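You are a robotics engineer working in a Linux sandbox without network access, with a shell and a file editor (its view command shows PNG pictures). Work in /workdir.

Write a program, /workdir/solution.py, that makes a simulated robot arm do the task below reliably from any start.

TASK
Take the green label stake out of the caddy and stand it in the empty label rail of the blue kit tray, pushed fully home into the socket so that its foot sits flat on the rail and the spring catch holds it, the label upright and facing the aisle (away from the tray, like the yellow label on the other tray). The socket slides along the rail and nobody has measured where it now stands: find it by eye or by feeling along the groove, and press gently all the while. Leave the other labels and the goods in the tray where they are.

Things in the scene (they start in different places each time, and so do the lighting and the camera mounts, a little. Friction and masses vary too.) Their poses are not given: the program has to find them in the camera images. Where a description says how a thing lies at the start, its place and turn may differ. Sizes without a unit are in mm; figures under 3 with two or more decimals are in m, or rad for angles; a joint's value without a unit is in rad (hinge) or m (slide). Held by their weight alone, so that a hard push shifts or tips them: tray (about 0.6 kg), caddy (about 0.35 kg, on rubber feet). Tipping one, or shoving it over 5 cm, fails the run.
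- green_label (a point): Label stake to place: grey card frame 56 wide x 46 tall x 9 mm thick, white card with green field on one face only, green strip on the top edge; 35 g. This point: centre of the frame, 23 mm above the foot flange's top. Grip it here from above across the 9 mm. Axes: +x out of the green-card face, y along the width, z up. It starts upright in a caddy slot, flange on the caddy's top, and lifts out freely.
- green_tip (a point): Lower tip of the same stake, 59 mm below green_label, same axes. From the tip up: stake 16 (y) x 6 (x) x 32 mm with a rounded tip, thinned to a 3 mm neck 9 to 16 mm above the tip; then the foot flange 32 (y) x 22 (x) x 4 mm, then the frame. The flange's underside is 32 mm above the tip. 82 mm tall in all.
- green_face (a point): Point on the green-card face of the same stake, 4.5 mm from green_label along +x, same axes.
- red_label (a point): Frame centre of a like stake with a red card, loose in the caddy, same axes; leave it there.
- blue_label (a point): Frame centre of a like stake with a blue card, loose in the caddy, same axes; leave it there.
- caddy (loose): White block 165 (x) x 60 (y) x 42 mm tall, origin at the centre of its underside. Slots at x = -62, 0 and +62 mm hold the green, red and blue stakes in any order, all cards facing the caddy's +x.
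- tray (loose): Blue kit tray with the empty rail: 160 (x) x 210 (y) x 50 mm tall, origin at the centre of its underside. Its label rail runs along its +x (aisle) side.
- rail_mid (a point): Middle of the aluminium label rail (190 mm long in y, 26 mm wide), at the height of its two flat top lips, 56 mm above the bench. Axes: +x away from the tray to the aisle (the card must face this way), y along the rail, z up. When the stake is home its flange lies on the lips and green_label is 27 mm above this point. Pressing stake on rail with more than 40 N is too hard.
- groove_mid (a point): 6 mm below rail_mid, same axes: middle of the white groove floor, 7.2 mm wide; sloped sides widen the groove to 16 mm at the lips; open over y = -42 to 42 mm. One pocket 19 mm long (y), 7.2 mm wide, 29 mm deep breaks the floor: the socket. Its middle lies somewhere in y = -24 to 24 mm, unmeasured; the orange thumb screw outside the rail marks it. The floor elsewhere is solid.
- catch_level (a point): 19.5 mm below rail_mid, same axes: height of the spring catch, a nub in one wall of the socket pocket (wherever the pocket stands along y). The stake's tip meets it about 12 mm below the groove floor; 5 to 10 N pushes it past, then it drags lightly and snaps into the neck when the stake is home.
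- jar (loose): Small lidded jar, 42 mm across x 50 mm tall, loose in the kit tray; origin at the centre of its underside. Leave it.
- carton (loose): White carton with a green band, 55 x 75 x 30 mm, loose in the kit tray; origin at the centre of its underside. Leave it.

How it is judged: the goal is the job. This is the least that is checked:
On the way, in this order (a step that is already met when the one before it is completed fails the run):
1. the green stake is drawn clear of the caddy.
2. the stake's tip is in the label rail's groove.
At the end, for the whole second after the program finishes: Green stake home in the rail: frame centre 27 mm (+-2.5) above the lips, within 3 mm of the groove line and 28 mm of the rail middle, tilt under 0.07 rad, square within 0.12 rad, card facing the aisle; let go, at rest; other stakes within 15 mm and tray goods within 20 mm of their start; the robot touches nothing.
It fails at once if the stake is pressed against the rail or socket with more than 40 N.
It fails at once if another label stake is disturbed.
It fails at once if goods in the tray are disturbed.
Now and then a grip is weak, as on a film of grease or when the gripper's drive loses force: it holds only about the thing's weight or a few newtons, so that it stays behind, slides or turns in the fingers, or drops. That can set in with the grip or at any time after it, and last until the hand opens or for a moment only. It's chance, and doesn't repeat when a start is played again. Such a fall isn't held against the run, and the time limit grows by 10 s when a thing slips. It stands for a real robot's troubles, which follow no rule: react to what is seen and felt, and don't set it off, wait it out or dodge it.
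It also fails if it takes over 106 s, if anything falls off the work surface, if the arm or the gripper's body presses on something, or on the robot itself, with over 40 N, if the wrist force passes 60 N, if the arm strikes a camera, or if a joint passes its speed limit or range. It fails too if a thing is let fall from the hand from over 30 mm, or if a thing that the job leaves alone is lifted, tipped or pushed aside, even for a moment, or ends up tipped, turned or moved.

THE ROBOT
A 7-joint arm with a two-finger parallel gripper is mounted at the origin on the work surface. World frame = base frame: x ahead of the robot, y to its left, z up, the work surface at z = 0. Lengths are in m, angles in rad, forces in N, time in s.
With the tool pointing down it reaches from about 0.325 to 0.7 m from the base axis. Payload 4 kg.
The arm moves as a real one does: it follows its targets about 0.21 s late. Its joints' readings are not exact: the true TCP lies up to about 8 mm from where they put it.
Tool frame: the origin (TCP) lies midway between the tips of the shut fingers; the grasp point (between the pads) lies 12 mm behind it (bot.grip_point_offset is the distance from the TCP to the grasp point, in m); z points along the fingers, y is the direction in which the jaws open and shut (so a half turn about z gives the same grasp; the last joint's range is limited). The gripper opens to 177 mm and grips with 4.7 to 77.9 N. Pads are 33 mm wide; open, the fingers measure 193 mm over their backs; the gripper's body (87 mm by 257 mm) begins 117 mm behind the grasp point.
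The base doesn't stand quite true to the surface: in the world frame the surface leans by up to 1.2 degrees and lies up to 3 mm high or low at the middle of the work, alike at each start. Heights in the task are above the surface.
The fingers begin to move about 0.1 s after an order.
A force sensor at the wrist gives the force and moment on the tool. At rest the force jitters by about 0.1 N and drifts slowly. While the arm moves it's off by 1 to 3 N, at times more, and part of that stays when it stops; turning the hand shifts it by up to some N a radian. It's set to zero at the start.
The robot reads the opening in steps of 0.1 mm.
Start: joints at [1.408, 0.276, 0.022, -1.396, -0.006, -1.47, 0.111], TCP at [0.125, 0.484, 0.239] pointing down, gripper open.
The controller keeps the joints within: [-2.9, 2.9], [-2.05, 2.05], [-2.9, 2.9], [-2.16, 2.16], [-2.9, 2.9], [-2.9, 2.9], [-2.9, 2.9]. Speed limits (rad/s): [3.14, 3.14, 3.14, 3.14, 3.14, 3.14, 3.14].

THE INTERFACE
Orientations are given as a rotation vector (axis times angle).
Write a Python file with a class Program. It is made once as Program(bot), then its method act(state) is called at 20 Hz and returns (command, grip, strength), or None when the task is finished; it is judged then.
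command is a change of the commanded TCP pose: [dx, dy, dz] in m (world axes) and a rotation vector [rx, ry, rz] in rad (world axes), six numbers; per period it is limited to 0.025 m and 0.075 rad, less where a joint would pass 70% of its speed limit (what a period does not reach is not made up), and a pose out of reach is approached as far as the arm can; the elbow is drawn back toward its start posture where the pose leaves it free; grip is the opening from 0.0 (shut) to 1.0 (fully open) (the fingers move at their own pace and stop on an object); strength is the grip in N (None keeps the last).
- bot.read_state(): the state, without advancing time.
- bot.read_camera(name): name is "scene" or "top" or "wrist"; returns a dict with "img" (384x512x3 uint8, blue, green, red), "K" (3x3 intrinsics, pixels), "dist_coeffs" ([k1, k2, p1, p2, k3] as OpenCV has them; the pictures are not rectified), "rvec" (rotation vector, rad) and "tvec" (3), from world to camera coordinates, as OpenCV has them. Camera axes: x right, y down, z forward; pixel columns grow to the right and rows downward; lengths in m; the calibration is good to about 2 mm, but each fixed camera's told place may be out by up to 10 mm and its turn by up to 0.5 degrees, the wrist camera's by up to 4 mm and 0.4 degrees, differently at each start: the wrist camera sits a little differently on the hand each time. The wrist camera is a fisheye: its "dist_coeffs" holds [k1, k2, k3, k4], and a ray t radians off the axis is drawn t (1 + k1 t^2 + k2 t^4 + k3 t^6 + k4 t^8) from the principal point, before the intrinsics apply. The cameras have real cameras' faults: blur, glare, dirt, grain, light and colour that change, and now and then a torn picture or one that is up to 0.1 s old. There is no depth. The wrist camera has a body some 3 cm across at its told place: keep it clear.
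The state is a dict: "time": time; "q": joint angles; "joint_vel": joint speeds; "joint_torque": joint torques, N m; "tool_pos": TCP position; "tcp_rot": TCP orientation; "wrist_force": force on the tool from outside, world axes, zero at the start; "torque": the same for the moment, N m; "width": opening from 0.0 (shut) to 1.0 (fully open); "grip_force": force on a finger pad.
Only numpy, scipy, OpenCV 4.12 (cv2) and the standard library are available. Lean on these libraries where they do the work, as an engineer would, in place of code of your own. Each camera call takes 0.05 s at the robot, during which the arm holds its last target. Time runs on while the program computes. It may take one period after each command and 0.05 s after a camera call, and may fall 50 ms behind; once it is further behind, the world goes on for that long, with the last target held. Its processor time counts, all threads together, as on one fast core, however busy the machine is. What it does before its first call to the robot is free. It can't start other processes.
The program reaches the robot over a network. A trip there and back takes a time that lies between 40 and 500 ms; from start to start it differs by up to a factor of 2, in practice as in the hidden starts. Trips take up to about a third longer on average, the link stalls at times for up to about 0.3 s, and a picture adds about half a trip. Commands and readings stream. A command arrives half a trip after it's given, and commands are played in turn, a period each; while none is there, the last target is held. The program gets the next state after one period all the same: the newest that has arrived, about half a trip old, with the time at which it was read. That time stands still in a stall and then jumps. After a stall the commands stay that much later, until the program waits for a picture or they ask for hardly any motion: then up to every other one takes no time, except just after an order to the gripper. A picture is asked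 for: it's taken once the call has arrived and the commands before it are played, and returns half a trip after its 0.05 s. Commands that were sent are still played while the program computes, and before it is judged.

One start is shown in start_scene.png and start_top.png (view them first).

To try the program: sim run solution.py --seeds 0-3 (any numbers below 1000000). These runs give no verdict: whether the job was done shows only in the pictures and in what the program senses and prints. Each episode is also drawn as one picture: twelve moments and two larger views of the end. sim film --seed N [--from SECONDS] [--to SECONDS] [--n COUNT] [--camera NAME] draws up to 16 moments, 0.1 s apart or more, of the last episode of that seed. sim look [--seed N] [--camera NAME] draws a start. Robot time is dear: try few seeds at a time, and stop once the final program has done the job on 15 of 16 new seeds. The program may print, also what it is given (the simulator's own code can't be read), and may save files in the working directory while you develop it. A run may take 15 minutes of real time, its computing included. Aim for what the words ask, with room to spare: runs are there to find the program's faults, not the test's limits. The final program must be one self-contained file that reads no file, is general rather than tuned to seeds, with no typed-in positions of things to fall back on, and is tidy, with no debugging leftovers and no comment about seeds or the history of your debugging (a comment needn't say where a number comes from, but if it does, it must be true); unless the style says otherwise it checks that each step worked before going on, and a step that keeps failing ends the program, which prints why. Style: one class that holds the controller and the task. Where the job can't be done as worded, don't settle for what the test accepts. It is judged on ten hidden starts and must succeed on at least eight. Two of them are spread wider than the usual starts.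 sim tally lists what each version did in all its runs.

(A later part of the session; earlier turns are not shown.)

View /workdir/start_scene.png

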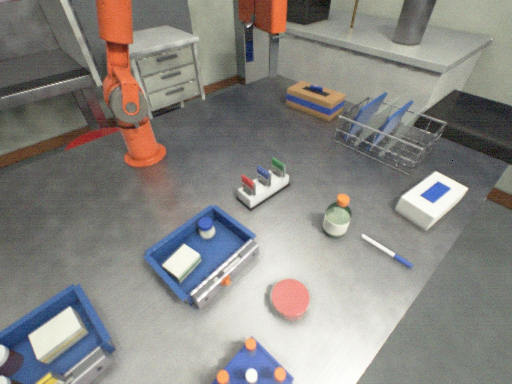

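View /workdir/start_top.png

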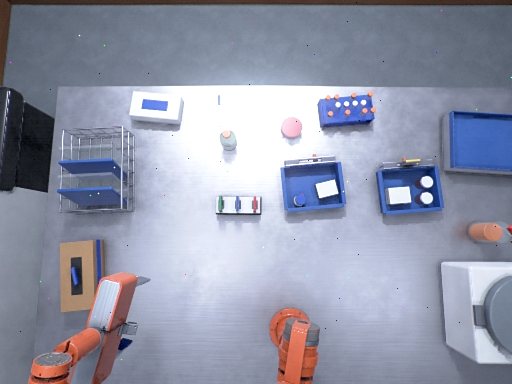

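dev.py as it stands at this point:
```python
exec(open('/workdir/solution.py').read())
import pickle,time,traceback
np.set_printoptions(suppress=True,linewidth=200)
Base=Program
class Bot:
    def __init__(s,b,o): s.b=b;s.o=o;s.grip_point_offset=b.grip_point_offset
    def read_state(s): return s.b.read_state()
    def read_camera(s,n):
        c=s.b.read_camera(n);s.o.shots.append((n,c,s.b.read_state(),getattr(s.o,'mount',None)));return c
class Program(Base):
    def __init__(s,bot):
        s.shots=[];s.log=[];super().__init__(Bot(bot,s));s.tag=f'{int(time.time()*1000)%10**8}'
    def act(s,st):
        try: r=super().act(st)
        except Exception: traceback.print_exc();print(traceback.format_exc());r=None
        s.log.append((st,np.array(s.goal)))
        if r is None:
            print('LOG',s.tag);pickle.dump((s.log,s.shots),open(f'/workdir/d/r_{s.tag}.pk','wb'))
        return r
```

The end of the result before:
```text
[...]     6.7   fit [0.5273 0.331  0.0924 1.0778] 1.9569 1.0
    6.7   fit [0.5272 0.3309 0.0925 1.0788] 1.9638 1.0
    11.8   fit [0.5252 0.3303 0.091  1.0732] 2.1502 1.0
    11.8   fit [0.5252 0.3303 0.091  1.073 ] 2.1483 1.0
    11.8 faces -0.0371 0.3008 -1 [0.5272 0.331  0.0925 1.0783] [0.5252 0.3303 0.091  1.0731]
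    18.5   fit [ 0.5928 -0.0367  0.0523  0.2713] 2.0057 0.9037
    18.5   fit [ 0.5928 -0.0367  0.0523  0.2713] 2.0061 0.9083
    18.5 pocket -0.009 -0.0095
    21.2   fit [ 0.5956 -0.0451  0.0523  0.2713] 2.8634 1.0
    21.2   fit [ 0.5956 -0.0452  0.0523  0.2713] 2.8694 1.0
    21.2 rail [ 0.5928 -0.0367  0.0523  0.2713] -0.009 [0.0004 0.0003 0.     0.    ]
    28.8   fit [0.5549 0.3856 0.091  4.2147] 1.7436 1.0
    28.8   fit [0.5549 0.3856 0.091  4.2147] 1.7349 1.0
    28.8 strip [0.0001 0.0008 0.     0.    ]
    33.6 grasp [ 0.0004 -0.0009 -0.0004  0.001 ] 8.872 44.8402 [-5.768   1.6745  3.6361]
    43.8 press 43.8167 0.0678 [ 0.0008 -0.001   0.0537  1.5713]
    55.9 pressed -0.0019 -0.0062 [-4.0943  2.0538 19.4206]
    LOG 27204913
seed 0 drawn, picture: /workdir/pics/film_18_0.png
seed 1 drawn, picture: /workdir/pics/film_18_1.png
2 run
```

```bash
cd /workdir; sed -i "s/s.tag=f'{int(time.time()\*1000)%10\*\*8}'/s.tag=f'{int(time.time())%10**5}_{os.getpid()}'/; s/import pickle,time,traceback/import pickle,time,traceback,os/" dev.py; python3 -c "import matplotlib; print(matplotlib.__version__)"; cat > lg.py <<'E'
import pickle,sys,numpy as np,cv2
np.set_printoptions(precision=2,suppress=True,linewidth=200)
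log,shots=pickle.load(open(f'd/r_{sys.argv[1]}.pk','rb'));a,b,k=map(float,sys.argv[2:5])
for st,g in log[::int(k)]:
    if a<=st['time']<=b: print(f"{st['time']:.2f}",st['tool_pos']*1e3,(g[:3]-st['tool_pos'])*1e3,f"{np.abs(st['joint_vel']).max():.3f}",st['wrist_force'],st['torque'],f"{st['width']*177:.1f} {st['grip_force']:.0f}")
E
python3 lg.py 27204913 2 12 3; echo;python3 lg.py 27204913 29 62 5; python3 -c "
import pickle,numpy as np,cv2
log,sh=pickle.load(open('d/r_27204913.pk','rb'));im=[s[1]['img'] for s in sh[-8:]]
z=lambda i:cv2.resize(i[110:310,190:370],None,fx=2.5,fy=2.5,interpolation=cv2.INTER_CUBIC)
cv2.imwrite('a.png',np.vstack([np.hstack([z(i) for i in im[:4]]),np.hstack([z(i) for i in im[4:]])]))"
```

View /workdir/a.png

View /workdir/pics/film_18_1.png

```text
2.02 [124.98 484.97 238.94] [ 41.11 -31.29  -9.98] 0.081 [-0.43  0.46 -0.27] [0.02 0.05 0.01] 158.6 0
2.17 [131.19 480.22 238.09] [ 60.   -45.4  -14.72] 0.208 [-0.11  1.37 -0.28] [0.03 0.09 0.01] 129.1 0
2.33 [145.42 469.32 234.5 ] [ 74.41 -56.04 -17.51] 0.360 [-0.3   0.32  0.41] [0.03 0.04 0.01] 99.2 0
2.48 [165.07 454.93 230.25] [ 85.7  -64.92 -20.15] 0.483 [-0.94  0.1  -0.4 ] [0.02 0.05 0.01] 69.3 0
2.62 [189.52 436.96 224.94] [ 93.23 -70.99 -21.96] 0.560 [-1.34  0.51  1.25] [0.02 0.04 0.01] 43.2 0
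2.77 [217.62 416.19 218.77] [ 96.9  -74.1  -22.87] 0.600 [-2.49 -0.25  1.3 ] [0.02 0.04 0.02] 40.2 0
2.92 [248.09 393.57 212.83] [ 96.74 -74.27 -23.69] 0.627 [-3.09 -0.43  0.38] [0.01 0.03 0.  ] 40.0 0
3.08 [280.04 369.89 207.11] [ 92.4  -71.34 -24.12] 0.629 [-3.29 -0.89 -0.81] [-0.    0.03  0.  ] 40.0 0
3.23 [312.54 345.33 200.16] [ 83.54 -64.56 -22.43] 0.600 [-1.87  0.37 -0.97] [ 0.   -0.02 -0.  ] 40.0 0
3.38 [341.03 320.67 191.66] [ 73.49 -53.76 -18.04] 0.561 [-4.41 -0.69 -1.08] [-0.04  0.04 -0.02] 40.0 0
3.52 [368.31 299.59 185.33] [ 58.19 -41.69 -14.38] 0.508 [-6.26  0.78 -0.69] [-0.02  0.01 -0.02] 40.0 0
3.67 [391.98 281.44 180.04] [ 38.79 -26.75 -10.04] 0.437 [-5.11  0.96 -1.29] [-0.02  0.01 -0.03] 40.0 0
3.83 [410.66 267.   175.86] [ 20.11 -12.31  -5.86] 0.338 [-4.36  0.83 -0.67] [-0.02 -0.   -0.04] 40.0 0
3.98 [423.69 256.85 173.12] [ 7.08 -2.16 -3.12] 0.199 [-5.58  1.47 -1.25] [-0.03 -0.   -0.04] 40.0 0
4.12 [429.09 253.95 171.32] [ 1.68  0.74 -1.32] 0.107 [-4.87  1.25 -0.15] [-0.02  0.01 -0.04] 40.0 0
4.28 [430.6  254.08 170.25] [ 0.17  0.61 -0.25] 0.110 [-4.98  1.66 -0.07] [-0.    0.03 -0.04] 40.0 0
4.42 [431.8  254.55 169.4 ] [-1.03  0.14  0.6 ] 0.108 [-5.41  1.31 -0.35] [ 0.    0.04 -0.05] 40.0 0
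4.58 [432.19 254.55 169.95] [-1.42  0.14  0.05] 0.101 [-4.85  1.55 -0.03] [ 0.    0.04 -0.04] 40.0 0
4.72 [431.75 254.07 170.1 ] [-0.98  0.62 -0.1 ] 0.096 [-5.2   1.6  -0.04] [-0.    0.04 -0.04] 40.0 0
4.88 [431.53 253.83 170.19] [-0.76  0.86 -0.19] 0.091 [-5.04  1.7   0.22] [ 0.    0.03 -0.04] 40.0 0
5.03 [431.41 253.72 170.21] [-0.65  0.97 -0.21] 0.087 [-5.15  1.55  0.14] [-0.    0.04 -0.04] 40.0 0
5.17 [431.37 253.67 170.2 ] [-0.6   1.02 -0.2 ] 0.082 [-5.15  1.64  0.23] [-0.    0.03 -0.04] 40.0 0
5.33 [431.35 253.64 170.19] [-0.58  1.05 -0.19] 0.077 [-5.16  1.65  0.34] [-0.    0.03 -0.04] 40.0 0
5.47 [431.34 253.63 170.19] [-0.57  1.06 -0.19] 0.073 [-5.2   1.7   0.22] [-0.01  0.03 -0.04] 40.0 0
5.62 [431.33 253.63 170.18] [-0.57  1.06 -0.18] 0.069 [-5.12  1.69  0.27] [-0.    0.03 -0.04] 40.0 0
5.78 [431.33 253.63 170.18] [-0.56  1.06 -0.18] 0.065 [-5.27  1.76  0.32] [-0.    0.03 -0.04] 40.0 0
5.92 [431.33 253.63 170.18] [-0.56  1.06 -0.18] 0.062 [-5.21  1.67  0.22] [-0.    0.03 -0.04] 40.0 0
6.08 [431.33 253.64 170.18] [-0.56  1.05 -0.18] 0.059 [-5.22  1.65  0.37] [-0.    0.03 -0.04] 40.0 0
6.22 [431.34 253.63 170.18] [-0.57  1.06 -0.18] 0.055 [-5.13  1.73  0.32] [-0.    0.03 -0.04] 40.0 0
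6.38 [431.33 253.62 170.18] [-0.56  1.07 -0.18] 0.053 [-5.32  1.75  0.34] [-0.    0.03 -0.05] 40.0 0
6.53 [431.33 253.63 170.18] [-0.56  1.06 -0.18] 0.050 [-5.17  1.56  0.28] [-0.    0.03 -0.04] 40.0 0
6.67 [431.33 253.63 170.18] [-0.56  1.06 -0.18] 0.048 [-5.19  1.64  0.23] [ 0.    0.04 -0.04] 40.0 0
7.80 [431.33 253.64 170.18] [ 4.98 10.64 -0.18] 0.001 [-5.3   1.65  0.49] [-0.01  0.03 -0.05] 40.0 0
7.95 [431.33 253.64 170.18] [19.26 35.39 -0.18] 0.001 [-5.23  1.62  0.3 ] [-0.01  0.03 -0.04] 40.0 0
8.10 [431.22 254.15 170.14] [38.91 68.71 -0.14] 0.041 [-5.52  1.28 -0.19] [-0.04  0.04 -0.04] 40.0 0
8.25 [437.   264.09 171.2 ] [54.41 95.64 -1.2 ] 0.340 [-6.46  1.19  0.08] [-0.06  0.07 -0.05] 40.0 0
8.40 [450.4  286.64 171.36] [ 60.55 106.92  -1.36] 0.583 [-4.81  1.    0.47] [-0.04  0.07 -0.04] 40.0 0
8.55 [469.15 317.69 171.6 ] [ 56.08 100.61  -1.6 ] 0.790 [-5.73  2.08  0.01] [-0.02  0.05 -0.04] 40.0 0
8.70 [490.35 352.58 171.66] [40.42 75.32 -1.66] 0.902 [-4.92  1.24 -0.85] [-0.01  0.04 -0.04] 40.0 0
8.85 [510.24 386.36 171.43] [20.53 41.53 -1.43] 0.862 [-4.6   1.33  0.22] [ 0.04  0.01 -0.04] 40.0 0
9.00 [523.97 410.92 170.8 ] [ 6.8  16.97 -0.8 ] 0.580 [-4.81  1.91 -0.45] [ 0.07 -0.01 -0.04] 40.0 0
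9.15 [529.72 422.59 170.4 ] [ 1.05  5.3  -0.4 ] 0.205 [-4.76  1.9   0.46] [ 0.04  0.01 -0.04] 40.0 0
9.30 [531.01 425.82 170.62] [-0.25  2.07 -0.62] 0.054 [-5.02  2.22 -0.03] [ 0.02  0.04 -0.04] 40.0 0
9.45 [531.1  426.87 170.54] [-0.33  1.03 -0.54] 0.031 [-5.24  1.72  0.01] [ 0.01  0.04 -0.04] 40.0 0
9.60 [531.04 427.2  170.37] [-0.27  0.69 -0.37] 0.027 [-4.99  1.7   0.14] [-0.    0.03 -0.04] 40.0 0
9.75 [531.33 427.19 170.28] [-0.56  0.71 -0.28] 0.025 [-5.06  1.69  0.43] [-0.    0.02 -0.04] 40.0 0
9.90 [531.62 427.22 170.18] [-0.85  0.68 -0.18] 0.024 [-5.36  1.56  0.08] [-0.    0.03 -0.04] 40.0 0
10.05 [531.85 427.33 170.1 ] [-1.09  0.57 -0.1 ] 0.020 [-5.17  1.63  0.17] [-0.    0.03 -0.04] 40.0 0
10.20 [532.06 427.45 170.02] [-1.3   0.45 -0.02] 0.020 [-4.86  1.6   0.36] [ 0.02  0.02 -0.04] 40.0 0
10.35 [531.65 427.12 169.22] [-0.88  0.78  0.78] 0.018 [-5.08  1.37  0.22] [-0.    0.03 -0.04] 40.0 0
10.50 [531.37 426.86 168.59] [-0.6   1.04  1.41] 0.019 [-4.8   1.77  0.23] [ 0.    0.03 -0.04] 40.0 0
10.65 [531.28 426.77 169.  ] [-0.52  1.13  1.  ] 0.017 [-4.91  1.7  -0.  ] [ 0.01  0.04 -0.04] 40.0 0
10.80 [531.28 426.77 169.72] [-0.52  1.13  0.28] 0.016 [-5.02  1.63  0.06] [ 0.    0.03 -0.04] 40.0 0
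10.95 [531.26 426.75 170.03] [-0.49  1.14 -0.03] 0.016 [-4.76  1.75  0.08] [ 0.01  0.04 -0.04] 40.0 0
11.10 [531.24 426.75 170.14] [-0.47  1.15 -0.14] 0.014 [-4.76  1.7   0.02] [-0.    0.03 -0.04] 40.0 0
11.25 [531.23 426.73 170.18] [-0.47  1.17 -0.18] 0.013 [-4.75  1.69 -0.03] [ 0.01  0.04 -0.04] 40.0 0
11.40 [531.22 426.72 170.19] [-0.45  1.17 -0.19] 0.013 [-4.71  1.65 -0.01] [ 0.01  0.03 -0.04] 40.0 0
11.55 [531.21 426.71 170.18] [-0.44  1.18 -0.18] 0.012 [-4.65  1.67 -0.03] [ 0.01  0.03 -0.04] 40.0 0
11.70 [531.2  426.71 170.19] [-0.44  1.19 -0.19] 0.012 [-4.78  1.53 -0.07] [ 0.    0.04 -0.04] 40.0 0

29.82 [509.62 393.75 116.15] [29.51 -4.22 -0.18] 0.000 [-4.86  1.34 -0.25] [ 0.    0.03 -0.04] 40.0 0
30.07 [513.43 394.24 118.27] [42.03 -7.58 -2.62] 0.240 [-5.82  2.66  0.83] [ 0.13  0.15 -0.04] 40.0 0
30.32 [543.53 388.27 117.55] [ 11.93  -1.61 -11.61] 0.293 [-4.49  1.59  0.07] [ 0.    0.04 -0.04] 40.0 0
30.57 [555.12 385.23 114.8 ] [  0.34   1.43 -26.64] 0.039 [-4.29  1.5   0.01] [ 0.01  0.01 -0.03] 40.0 0
30.82 [556.72 386.46 104.73] [ -1.26   0.2  -35.07] 0.142 [-4.92  1.16  0.08] [-0.    0.03 -0.04] 40.0 0
31.07 [556.03 386.13  85.99] [ -0.57   0.53 -28.24] 0.169 [-4.52  1.46 -0.14] [ 0.    0.03 -0.04] 40.0 0
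31.32 [555.77 386.09  68.4 ] [ -0.31   0.57 -11.93] 0.130 [-5.42  1.78 -0.24] [ 0.    0.04 -0.04] 40.0 0
31.57 [556.07 385.45  58.61] [-0.61  1.21 -2.13] 0.040 [-5.2   1.58 -0.12] [ 0.    0.03 -0.05] 40.0 0
31.82 [556.26 385.34  56.98] [-0.8   1.33 -0.5 ] 0.014 [-5.43  1.69  0.13] [-0.    0.04 -0.05] 40.0 0
32.45 [555.94 385.52  56.21] [-0.48  1.14  0.26] 0.003 [-5.31  1.7   0.12] [-0.    0.03 -0.04] 40.0 0
32.70 [555.93 385.52  56.17] [-0.47  1.14  0.3 ] 0.001 [-5.4   1.65  0.29] [ 0.01  0.03 -0.04] 40.0 0
32.95 [556.06 385.92  56.13] [-0.6   0.74  0.35] 0.058 [-5.45  1.62  0.68] [-0.02  0.03 -0.04] 8.9 45
33.20 [555.83 385.77  56.07] [-0.37  0.89  0.4 ] 0.007 [-5.61  1.64  2.5 ] [ 0.09  0.11 -0.03] 8.9 45
33.45 [555.82 385.78  56.04] [-0.37  0.88  0.44] 0.005 [-5.64  1.57  4.54] [ 0.06  0.14 -0.04] 8.9 45
34.08 [555.84 385.78  56.12] [-0.38  0.88  2.2 ] 0.003 [-5.59  1.55  0.97] [ 0.08  0.11 -0.04] 8.9 45
34.33 [556.16 385.5   56.19] [-0.7   1.17 11.57] 0.005 [-5.36  1.22 -0.1 ] [ 0.    0.04 -0.04] 8.9 45
34.58 [555.22 384.42  58.46] [ 0.24  2.24 23.01] 0.071 [-4.76  2.13 -0.66] [ 0.25 -0.13 -0.03] 8.9 45
34.83 [555.65 384.83  69.56] [-0.19  1.83 25.63] 0.107 [-5.09  1.45 -0.65] [ 0.01  0.03 -0.04] 8.9 45
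35.08 [555.99 385.43  83.47] [-0.53  1.23 21.17] 0.123 [-4.85  1.26 -0.51] [ 0.    0.04 -0.04] 8.9 45
35.33 [556.05 385.61  96.49] [-0.59  1.05  9.98] 0.102 [-4.6   1.28 -0.4 ] [ 0.    0.03 -0.04] 8.9 45
35.58 [556.07 385.63 104.64] [-0.61  1.03  1.84] 0.041 [-5.18  1.44 -0.33] [ 0.    0.04 -0.04] 8.9 45
35.83 [555.97 385.58 106.35] [-0.51  1.09  0.13] 0.005 [-5.15  1.79 -0.16] [-0.    0.04 -0.04] 8.9 45
36.45 [556.06 385.62 106.69] [-0.6   1.04 23.68] 0.001 [-5.34  1.58 -0.09] [-0.    0.03 -0.04] 8.9 45
36.70 [555.68 385.43 109.73] [-0.22  1.23 55.57] 0.131 [-5.03  1.15 -0.24] [-0.01  0.03 -0.04] 8.9 45
36.95 [556.29 385.82 137.13] [-0.48 -3.01 32.87] 0.331 [-5.45  1.56  0.11] [ 0.    0.03 -0.04] 8.9 45
37.20 [556.52 385.82 164.68] [  1.32 -24.78   5.32] 0.133 [-4.73  1.93 -0.04] [ 0.01  0.04 -0.04] 8.9 45
37.45 [555.78 380.93 171.21] [  5.54 -57.29  -1.21] 0.387 [-5.33  2.6   0.68] [ 0.11  0.12 -0.03] 8.9 45
37.70 [558.32 356.56 171.81] [  7.55 -81.84  -1.81] 0.822 [-5.08  1.84  0.16] [ 0.03  0.03 -0.03] 8.9 45
37.95 [562.42 317.92 172.11] [  8.69 -99.52  -2.11] 1.178 [-5.74  1.19  0.  ] [ 0.02  0.04 -0.02] 8.9 45
38.20 [567.5  268.24 172.32] [   9.15 -109.46   -2.32] 1.438 [-2.43  0.9  -1.58] [ 0.02  0.03 -0.01] 8.9 45
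38.45 [573.15 211.66 172.48] [   8.97 -111.67   -2.48] 1.606 [-2.78  2.26 -0.03] [0.01 0.03 0.  ] 8.9 45
38.70 [578.91 152.27 172.54] [   8.22 -106.13   -2.54] 1.673 [-1.57 -0.41  0.27] [0.01 0.02 0.01] 8.9 45
38.95 [584.42  94.19 172.57] [  6.88 -92.86  -2.57] 1.562 [-1.52  0.67 -0.63] [0.   0.01 0.  ] 8.9 45
39.20 [589.4   41.36 172.56] [  4.84 -71.67  -2.56] 1.358 [-0.49  0.98 -0.29] [0.01 0.01 0.  ] 8.9 45
39.45 [592.22  -4.87 173.24] [  3.35 -39.81  -3.24] 1.035 [-0.3   2.35 -0.84] [ 0.02  0.03 -0.  ] 8.9 45
39.70 [594.19 -36.55 174.16] [  1.43  -8.57 -20.8 ] 0.605 [ 0.61  1.47 -0.24] [-0.01  0.02 -0.01] 8.9 45
39.95 [595.08 -47.92 172.77] [  0.53   2.8  -56.94] 0.127 [ 1.    0.93 -0.19] [ 0.02  0.04 -0.02] 8.9 45
40.20 [597.79 -46.41 148.37] [ -2.18   1.29 -42.56] 0.317 [ 0.54  2.36 -0.63] [ 0.    0.03 -0.02] 8.9 45
40.45 [597.39 -42.63 116.26] [ -1.77  -2.48 -10.45] 0.186 [ 1.13  1.18 -0.96] [ 0.02  0.02 -0.02] 8.9 45
40.70 [596.65 -45.38 107.35] [-1.04  0.26 -1.54] 0.072 [ 0.97  1.45 -0.39] [ 0.03  0.02 -0.02] 8.9 45
40.95 [595.64 -46.01 105.75] [-0.03  0.89  0.06] 0.058 [1.17 1.31 0.17] [ 0.03  0.01 -0.02] 8.9 45
41.20 [594.69 -46.11 104.94] [0.92 0.99 0.87] 0.052 [ 1.23  1.47 -0.06] [ 0.03  0.01 -0.02] 8.9 45
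41.45 [595.73 -46.17 105.7 ] [-0.11  1.06  0.11] 0.047 [0.71 1.54 0.34] [ 0.03  0.01 -0.01] 8.9 45
41.70 [596.02 -46.17 105.91] [-0.4   1.05 -0.1 ] 0.041 [0.71 1.73 0.04] [ 0.03  0.02 -0.01] 8.9 45
41.95 [596.15 -46.17 105.96] [-0.54  1.05 -0.16] 0.038 [0.65 1.57 0.07] [ 0.03  0.02 -0.02] 8.9 45
42.20 [596.27 -46.17 105.97] [-0.66  1.05 -0.16] 0.034 [0.85 1.72 0.09] [ 0.03  0.01 -0.01] 8.9 45
42.45 [596.3  -46.16 105.98] [-0.68  1.04 -0.18] 0.031 [0.77 1.71 0.22] [ 0.03  0.02 -0.02] 8.9 45
42.70 [596.32 -46.17 105.99] [-0.7   1.05 -0.19] 0.029 [0.94 1.79 0.01] [ 0.03  0.01 -0.01] 8.9 45
42.95 [596.33 -46.16 105.98] [-0.71  1.05 -0.18] 0.025 [0.75 1.76 0.01] [ 0.03  0.01 -0.01] 8.9 45
43.57 [596.37 -46.16 105.98] [-0.76  1.04 -0.17] 0.009 [ 0.76  1.65 -0.08] [ 0.03  0.02 -0.01] 8.9 45
43.82 [596.38 -46.16 105.98] [-0.76  1.05 -0.38] 0.003 [ 0.84  1.71 -0.1 ] [ 0.03  0.02 -0.01] 8.9 45
44.07 [596.38 -46.18 105.99] [-0.76  1.06 -1.38] 0.016 [ 0.8   1.63 -0.01] [ 0.03  0.02 -0.02] 8.9 45
44.32 [596.06 -46.18 105.6 ] [-0.45  1.07 -1.99] 0.018 [ 0.97  1.63 -0.41] [ 0.03  0.01 -0.02] 8.9 45
44.57 [595.6  -46.22 104.85] [ 0.01  1.1  -2.24] 0.018 [ 1.07  1.39 -0.45] [ 0.02  0.03 -0.02] 8.9 45
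44.82 [596.56 -46.2  104.12] [-0.95  1.08 -2.51] 0.015 [ 1.18  1.35 -0.55] [ 0.02  0.01 -0.02] 8.9 45
45.07 [597.14 -46.18 103.4 ] [-1.53  1.06 -2.8 ] 0.014 [ 0.93  1.42 -0.23] [ 0.02  0.02 -0.02] 8.9 45
45.32 [596.68 -46.17 102.03] [-1.07  1.05 -2.42] 0.012 [ 1.3   1.56 -0.3 ] [ 0.03  0.01 -0.02] 8.9 45
45.57 [596.31 -46.18 100.76] [-0.7   1.07 -2.15] 0.011 [ 1.25  1.35 -0.35] [ 0.03  0.01 -0.02] 8.9 45
45.82 [596.2  -46.18  99.68] [-0.59  1.06 -2.07] 0.011 [ 1.14  1.17 -0.16] [ 0.03  0.01 -0.02] 8.9 45
46.07 [596.19 -46.18  98.67] [-0.57  1.06 -2.06] 0.009 [ 0.68  1.54 -0.26] [ 0.02  0.01 -0.01] 8.9 45
46.32 [596.18 -46.18  97.66] [-0.57  1.06 -2.06] 0.009 [ 0.62  1.62 -0.18] [ 0.03  0.02 -0.02] 8.9 45
46.57 [596.18 -46.17  96.66] [-0.56  1.06 -2.06] 0.009 [ 0.94  1.28 -0.26] [ 0.03  0.01 -0.02] 8.9 45
46.82 [596.18 -46.18  95.66] [-0.57  1.06 -2.06] 0.008 [ 1.15  1.39 -0.1 ] [ 0.03  0.01 -0.02] 8.9 45
47.07 [596.17 -46.18  94.66] [-0.56  1.06 -2.06] 0.010 [ 0.93  1.54 -0.11] [ 0.03  0.01 -0.01] 8.9 45
47.32 [596.17 -46.18  93.66] [-0.56  1.06 -2.05] 0.010 [ 0.89  1.59 -0.21] [ 0.02  0.01 -0.02] 8.9 45
47.57 [596.18 -46.17  92.66] [-0.56  1.06 -2.05] 0.010 [ 1.05  1.28 -0.06] [ 0.03  0.01 -0.02] 8.9 45
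47.82 [596.17 -46.18  91.66] [-0.56  1.06 -2.05] 0.008 [1.37 1.35 0.09] [ 0.03  0.01 -0.02] 8.9 45
48.07 [596.16 -46.17  90.66] [-0.55  1.06 -2.05] 0.009 [1.45 1.48 0.2 ] [ 0.04  0.01 -0.02] 8.9 45
48.32 [596.18 -46.18  89.66] [-0.57  1.07 -2.06] 0.010 [1.26 1.56 0.1 ] [ 0.04  0.01 -0.02] 8.9 45
48.57 [596.17 -46.18  88.66] [-0.55  1.06 -2.05] 0.010 [1.17 1.29 0.04] [ 0.03  0.01 -0.02] 8.9 45
48.82 [596.18 -46.18  87.66] [-0.56  1.06 -2.05] 0.008 [ 1.06  1.62 -0.06] [ 0.03  0.02 -0.02] 8.9 45
49.07 [596.18 -46.18  86.66] [-0.56  1.06 -2.06] 0.009 [1.16 1.1  0.29] [ 0.03  0.02 -0.02] 8.9 45
49.32 [596.17 -46.18  85.66] [-0.55  1.06 -2.06] 0.009 [ 1.18  1.42 -0.14] [ 0.03  0.01 -0.02] 8.9 45
49.57 [596.18 -46.18  84.67] [-0.56  1.07 -2.06] 0.011 [ 1.22  1.45 -0.05] [ 0.03  0.01 -0.02] 8.9 45
49.82 [596.18 -46.18  83.66] [-0.56  1.07 -2.05] 0.009 [1.02 1.26 0.25] [ 0.03  0.01 -0.02] 8.9 45
50.07 [596.18 -46.18  82.66] [-0.56  1.07 -2.05] 0.009 [0.92 1.41 0.09] [ 0.03  0.01 -0.02] 8.9 45
50.32 [596.17 -46.19  81.66] [-0.56  1.07 -2.06] 0.010 [0.85 1.55 0.09] [ 0.03  0.01 -0.01] 8.9 45
50.57 [596.17 -46.18  80.66] [-0.55  1.06 -2.05] 0.009 [0.9  1.37 0.61] [ 0.04  0.01 -0.01] 8.9 45
50.82 [596.29 -46.15  79.71] [-0.67  1.03 -2.11] 0.011 [1.39 1.36 0.45] [ 0.05 -0.03 -0.02] 8.9 45
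51.07 [596.46 -46.18  79.15] [-0.85  1.06 -2.54] 0.007 [1.01 1.98 3.21] [ 0.12  0.06 -0.03] 8.9 45
51.32 [596.52 -46.33  78.03] [-0.91  1.21 -2.42] 0.011 [1.25 1.77 3.32] [ 0.07 -0.05 -0.03] 8.9 45
51.57 [596.49 -46.2   76.71] [-0.88  1.09 -2.1 ] 0.008 [1.77 1.39 2.32] [ 0.03 -0.26 -0.02] 8.9 45
51.82 [596.36 -46.09  75.57] [-0.74  0.98 -1.97] 0.012 [2.32 1.5  1.59] [ 0.05 -0.4  -0.02] 8.9 45
52.07 [596.27 -45.96  74.55] [-0.66  0.84 -1.94] 0.007 [2.15 1.51 1.44] [ 0.13 -0.42 -0.02] 8.9 45
52.32 [596.26 -45.97  73.65] [-0.65  0.85 -2.04] 0.009 [2.47 1.8  1.65] [ 0.18 -0.45 -0.03] 8.9 45
52.57 [596.19 -46.08  72.66] [-0.58  0.96 -2.05] 0.010 [2.43 1.93 1.93] [ 0.2  -0.44 -0.02] 8.9 45
52.82 [596.18 -46.18  71.67] [-0.57  1.06 -2.06] 0.010 [2.37 2.03 1.58] [ 0.2  -0.45 -0.02] 8.9 45
53.07 [596.18 -46.24  70.67] [-0.57  1.12 -2.06] 0.008 [2.25 1.91 1.45] [ 0.16 -0.46 -0.02] 8.9 45
53.32 [595.68 -46.25  69.22] [-0.07  1.14 -1.61] 0.008 [ 1.91  1.56 -0.33] [ 0.1  -0.37 -0.02] 8.9 45
53.57 [595.38 -46.2   68.15] [ 0.23  1.08 -1.54] 0.004 [ 1.13  1.89 -1.44] [ 0.1  -0.06 -0.01] 8.9 45
53.82 [595.39 -46.37  67.72] [ 0.23  1.25 -2.11] 0.005 [ 0.61  1.54 -0.06] [ 0.03  0.07 -0.02] 8.9 45
54.07 [595.39 -46.35  66.76] [ 0.23  1.24 -2.15] 0.008 [0.68 1.44 0.18] [ 0.02  0.06 -0.01] 8.9 45
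54.32 [595.64 -46.36  66.54] [-0.03  1.24 -2.93] 0.011 [-1.45  2.04  6.55] [ 0.22  0.65 -0.02] 8.9 45
54.57 [596.26 -46.27  66.16] [-0.65  1.15 -3.56] 0.004 [-1.78  2.23  8.84] [ 0.32  0.66 -0.02] 8.9 45
54.82 [596.44 -46.25  66.05] [-0.83  1.13 -4.45] 0.004 [-2.07  2.69 12.82] [ 0.43  0.95 -0.02] 8.9 45
55.07 [596.62 -46.24  65.95] [-1.01  1.12 -4.35] 0.003 [-2.82  3.32 16.88] [ 0.55  1.26 -0.03] 8.9 45
55.32 [596.77 -46.21  65.89] [-1.15  1.09 -4.28] 0.001 [-3.34  3.63 19.53] [ 0.56  1.45 -0.02] 8.9 45
55.57 [596.76 -46.2   65.88] [-1.14  1.09 -4.27] 0.001 [-3.2   3.72 19.51] [ 0.58  1.43 -0.02] 8.9 45
55.82 [596.76 -46.22  65.89] [-1.14  1.1  -4.28] 0.001 [-3.29  3.65 19.26] [ 0.58  1.43 -0.02] 8.9 45
56.44 [596.74 -46.22  65.89] [-1.13  1.1  -4.28] 0.001 [-3.28  3.83 19.24] [ 0.59  1.42 -0.02] 8.9 45
56.69 [596.53 -46.09  61.93] [-0.91  0.98 -0.33] 0.009 [0.86 1.35 0.15] [ 0.02  0.01 -0.01] 27.3 0
56.94 [596.49 -46.01  61.49] [-0.88  0.89  0.12] 0.003 [0.73 1.43 0.56] [ 0.02  0.02 -0.01] 39.9 0
57.19 [596.55 -45.97  61.47] [-0.93  0.85  0.13] 0.002 [0.94 1.95 0.05] [ 0.04  0.02 -0.02] 40.0 0
57.44 [596.56 -45.87  61.46] [-0.94  0.75  7.42] 0.002 [1.05 1.86 0.29] [ 0.03  0.02 -0.01] 40.0 0
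57.69 [596.27 -45.88  61.45] [-0.66  0.76 24.32] 0.034 [ 2.09  1.79 -0.06] [ 0.02 -0.08 -0.02] 40.0 0
57.94 [594.39 -46.62  68.68] [ 1.23  1.5  36.2 ] 0.128 [0.81 1.54 0.06] [ 0.02  0.   -0.01] 40.0 0
58.19 [595.83 -46.48  88.01] [-0.22  1.36 30.8 ] 0.172 [ 0.14  2.07 -0.06] [ 0.02  0.02 -0.01] 40.0 0
58.44 [596.19 -45.92 106.68] [-0.58  0.81 14.93] 0.149 [0.63 1.52 0.85] [ 0.03  0.01 -0.01] 40.0 0
58.69 [596.23 -45.79 118.71] [-0.61  0.67  2.9 ] 0.062 [1.16 1.07 0.53] [ 0.02  0.02 -0.02] 40.0 0
58.94 [596.09 -46.05 121.35] [-0.48  0.93  0.26] 0.007 [1.22 1.73 0.05] [ 0.02  0.02 -0.02] 40.0 0
Traceback (most recent call last):
  File "<string>", line 1, in <module>
    import matplotlib; print(matplotlib.__version__)
    ^^^^^^^^^^^^^^^^^
ModuleNotFoundError: No module named 'matplotlib'
```

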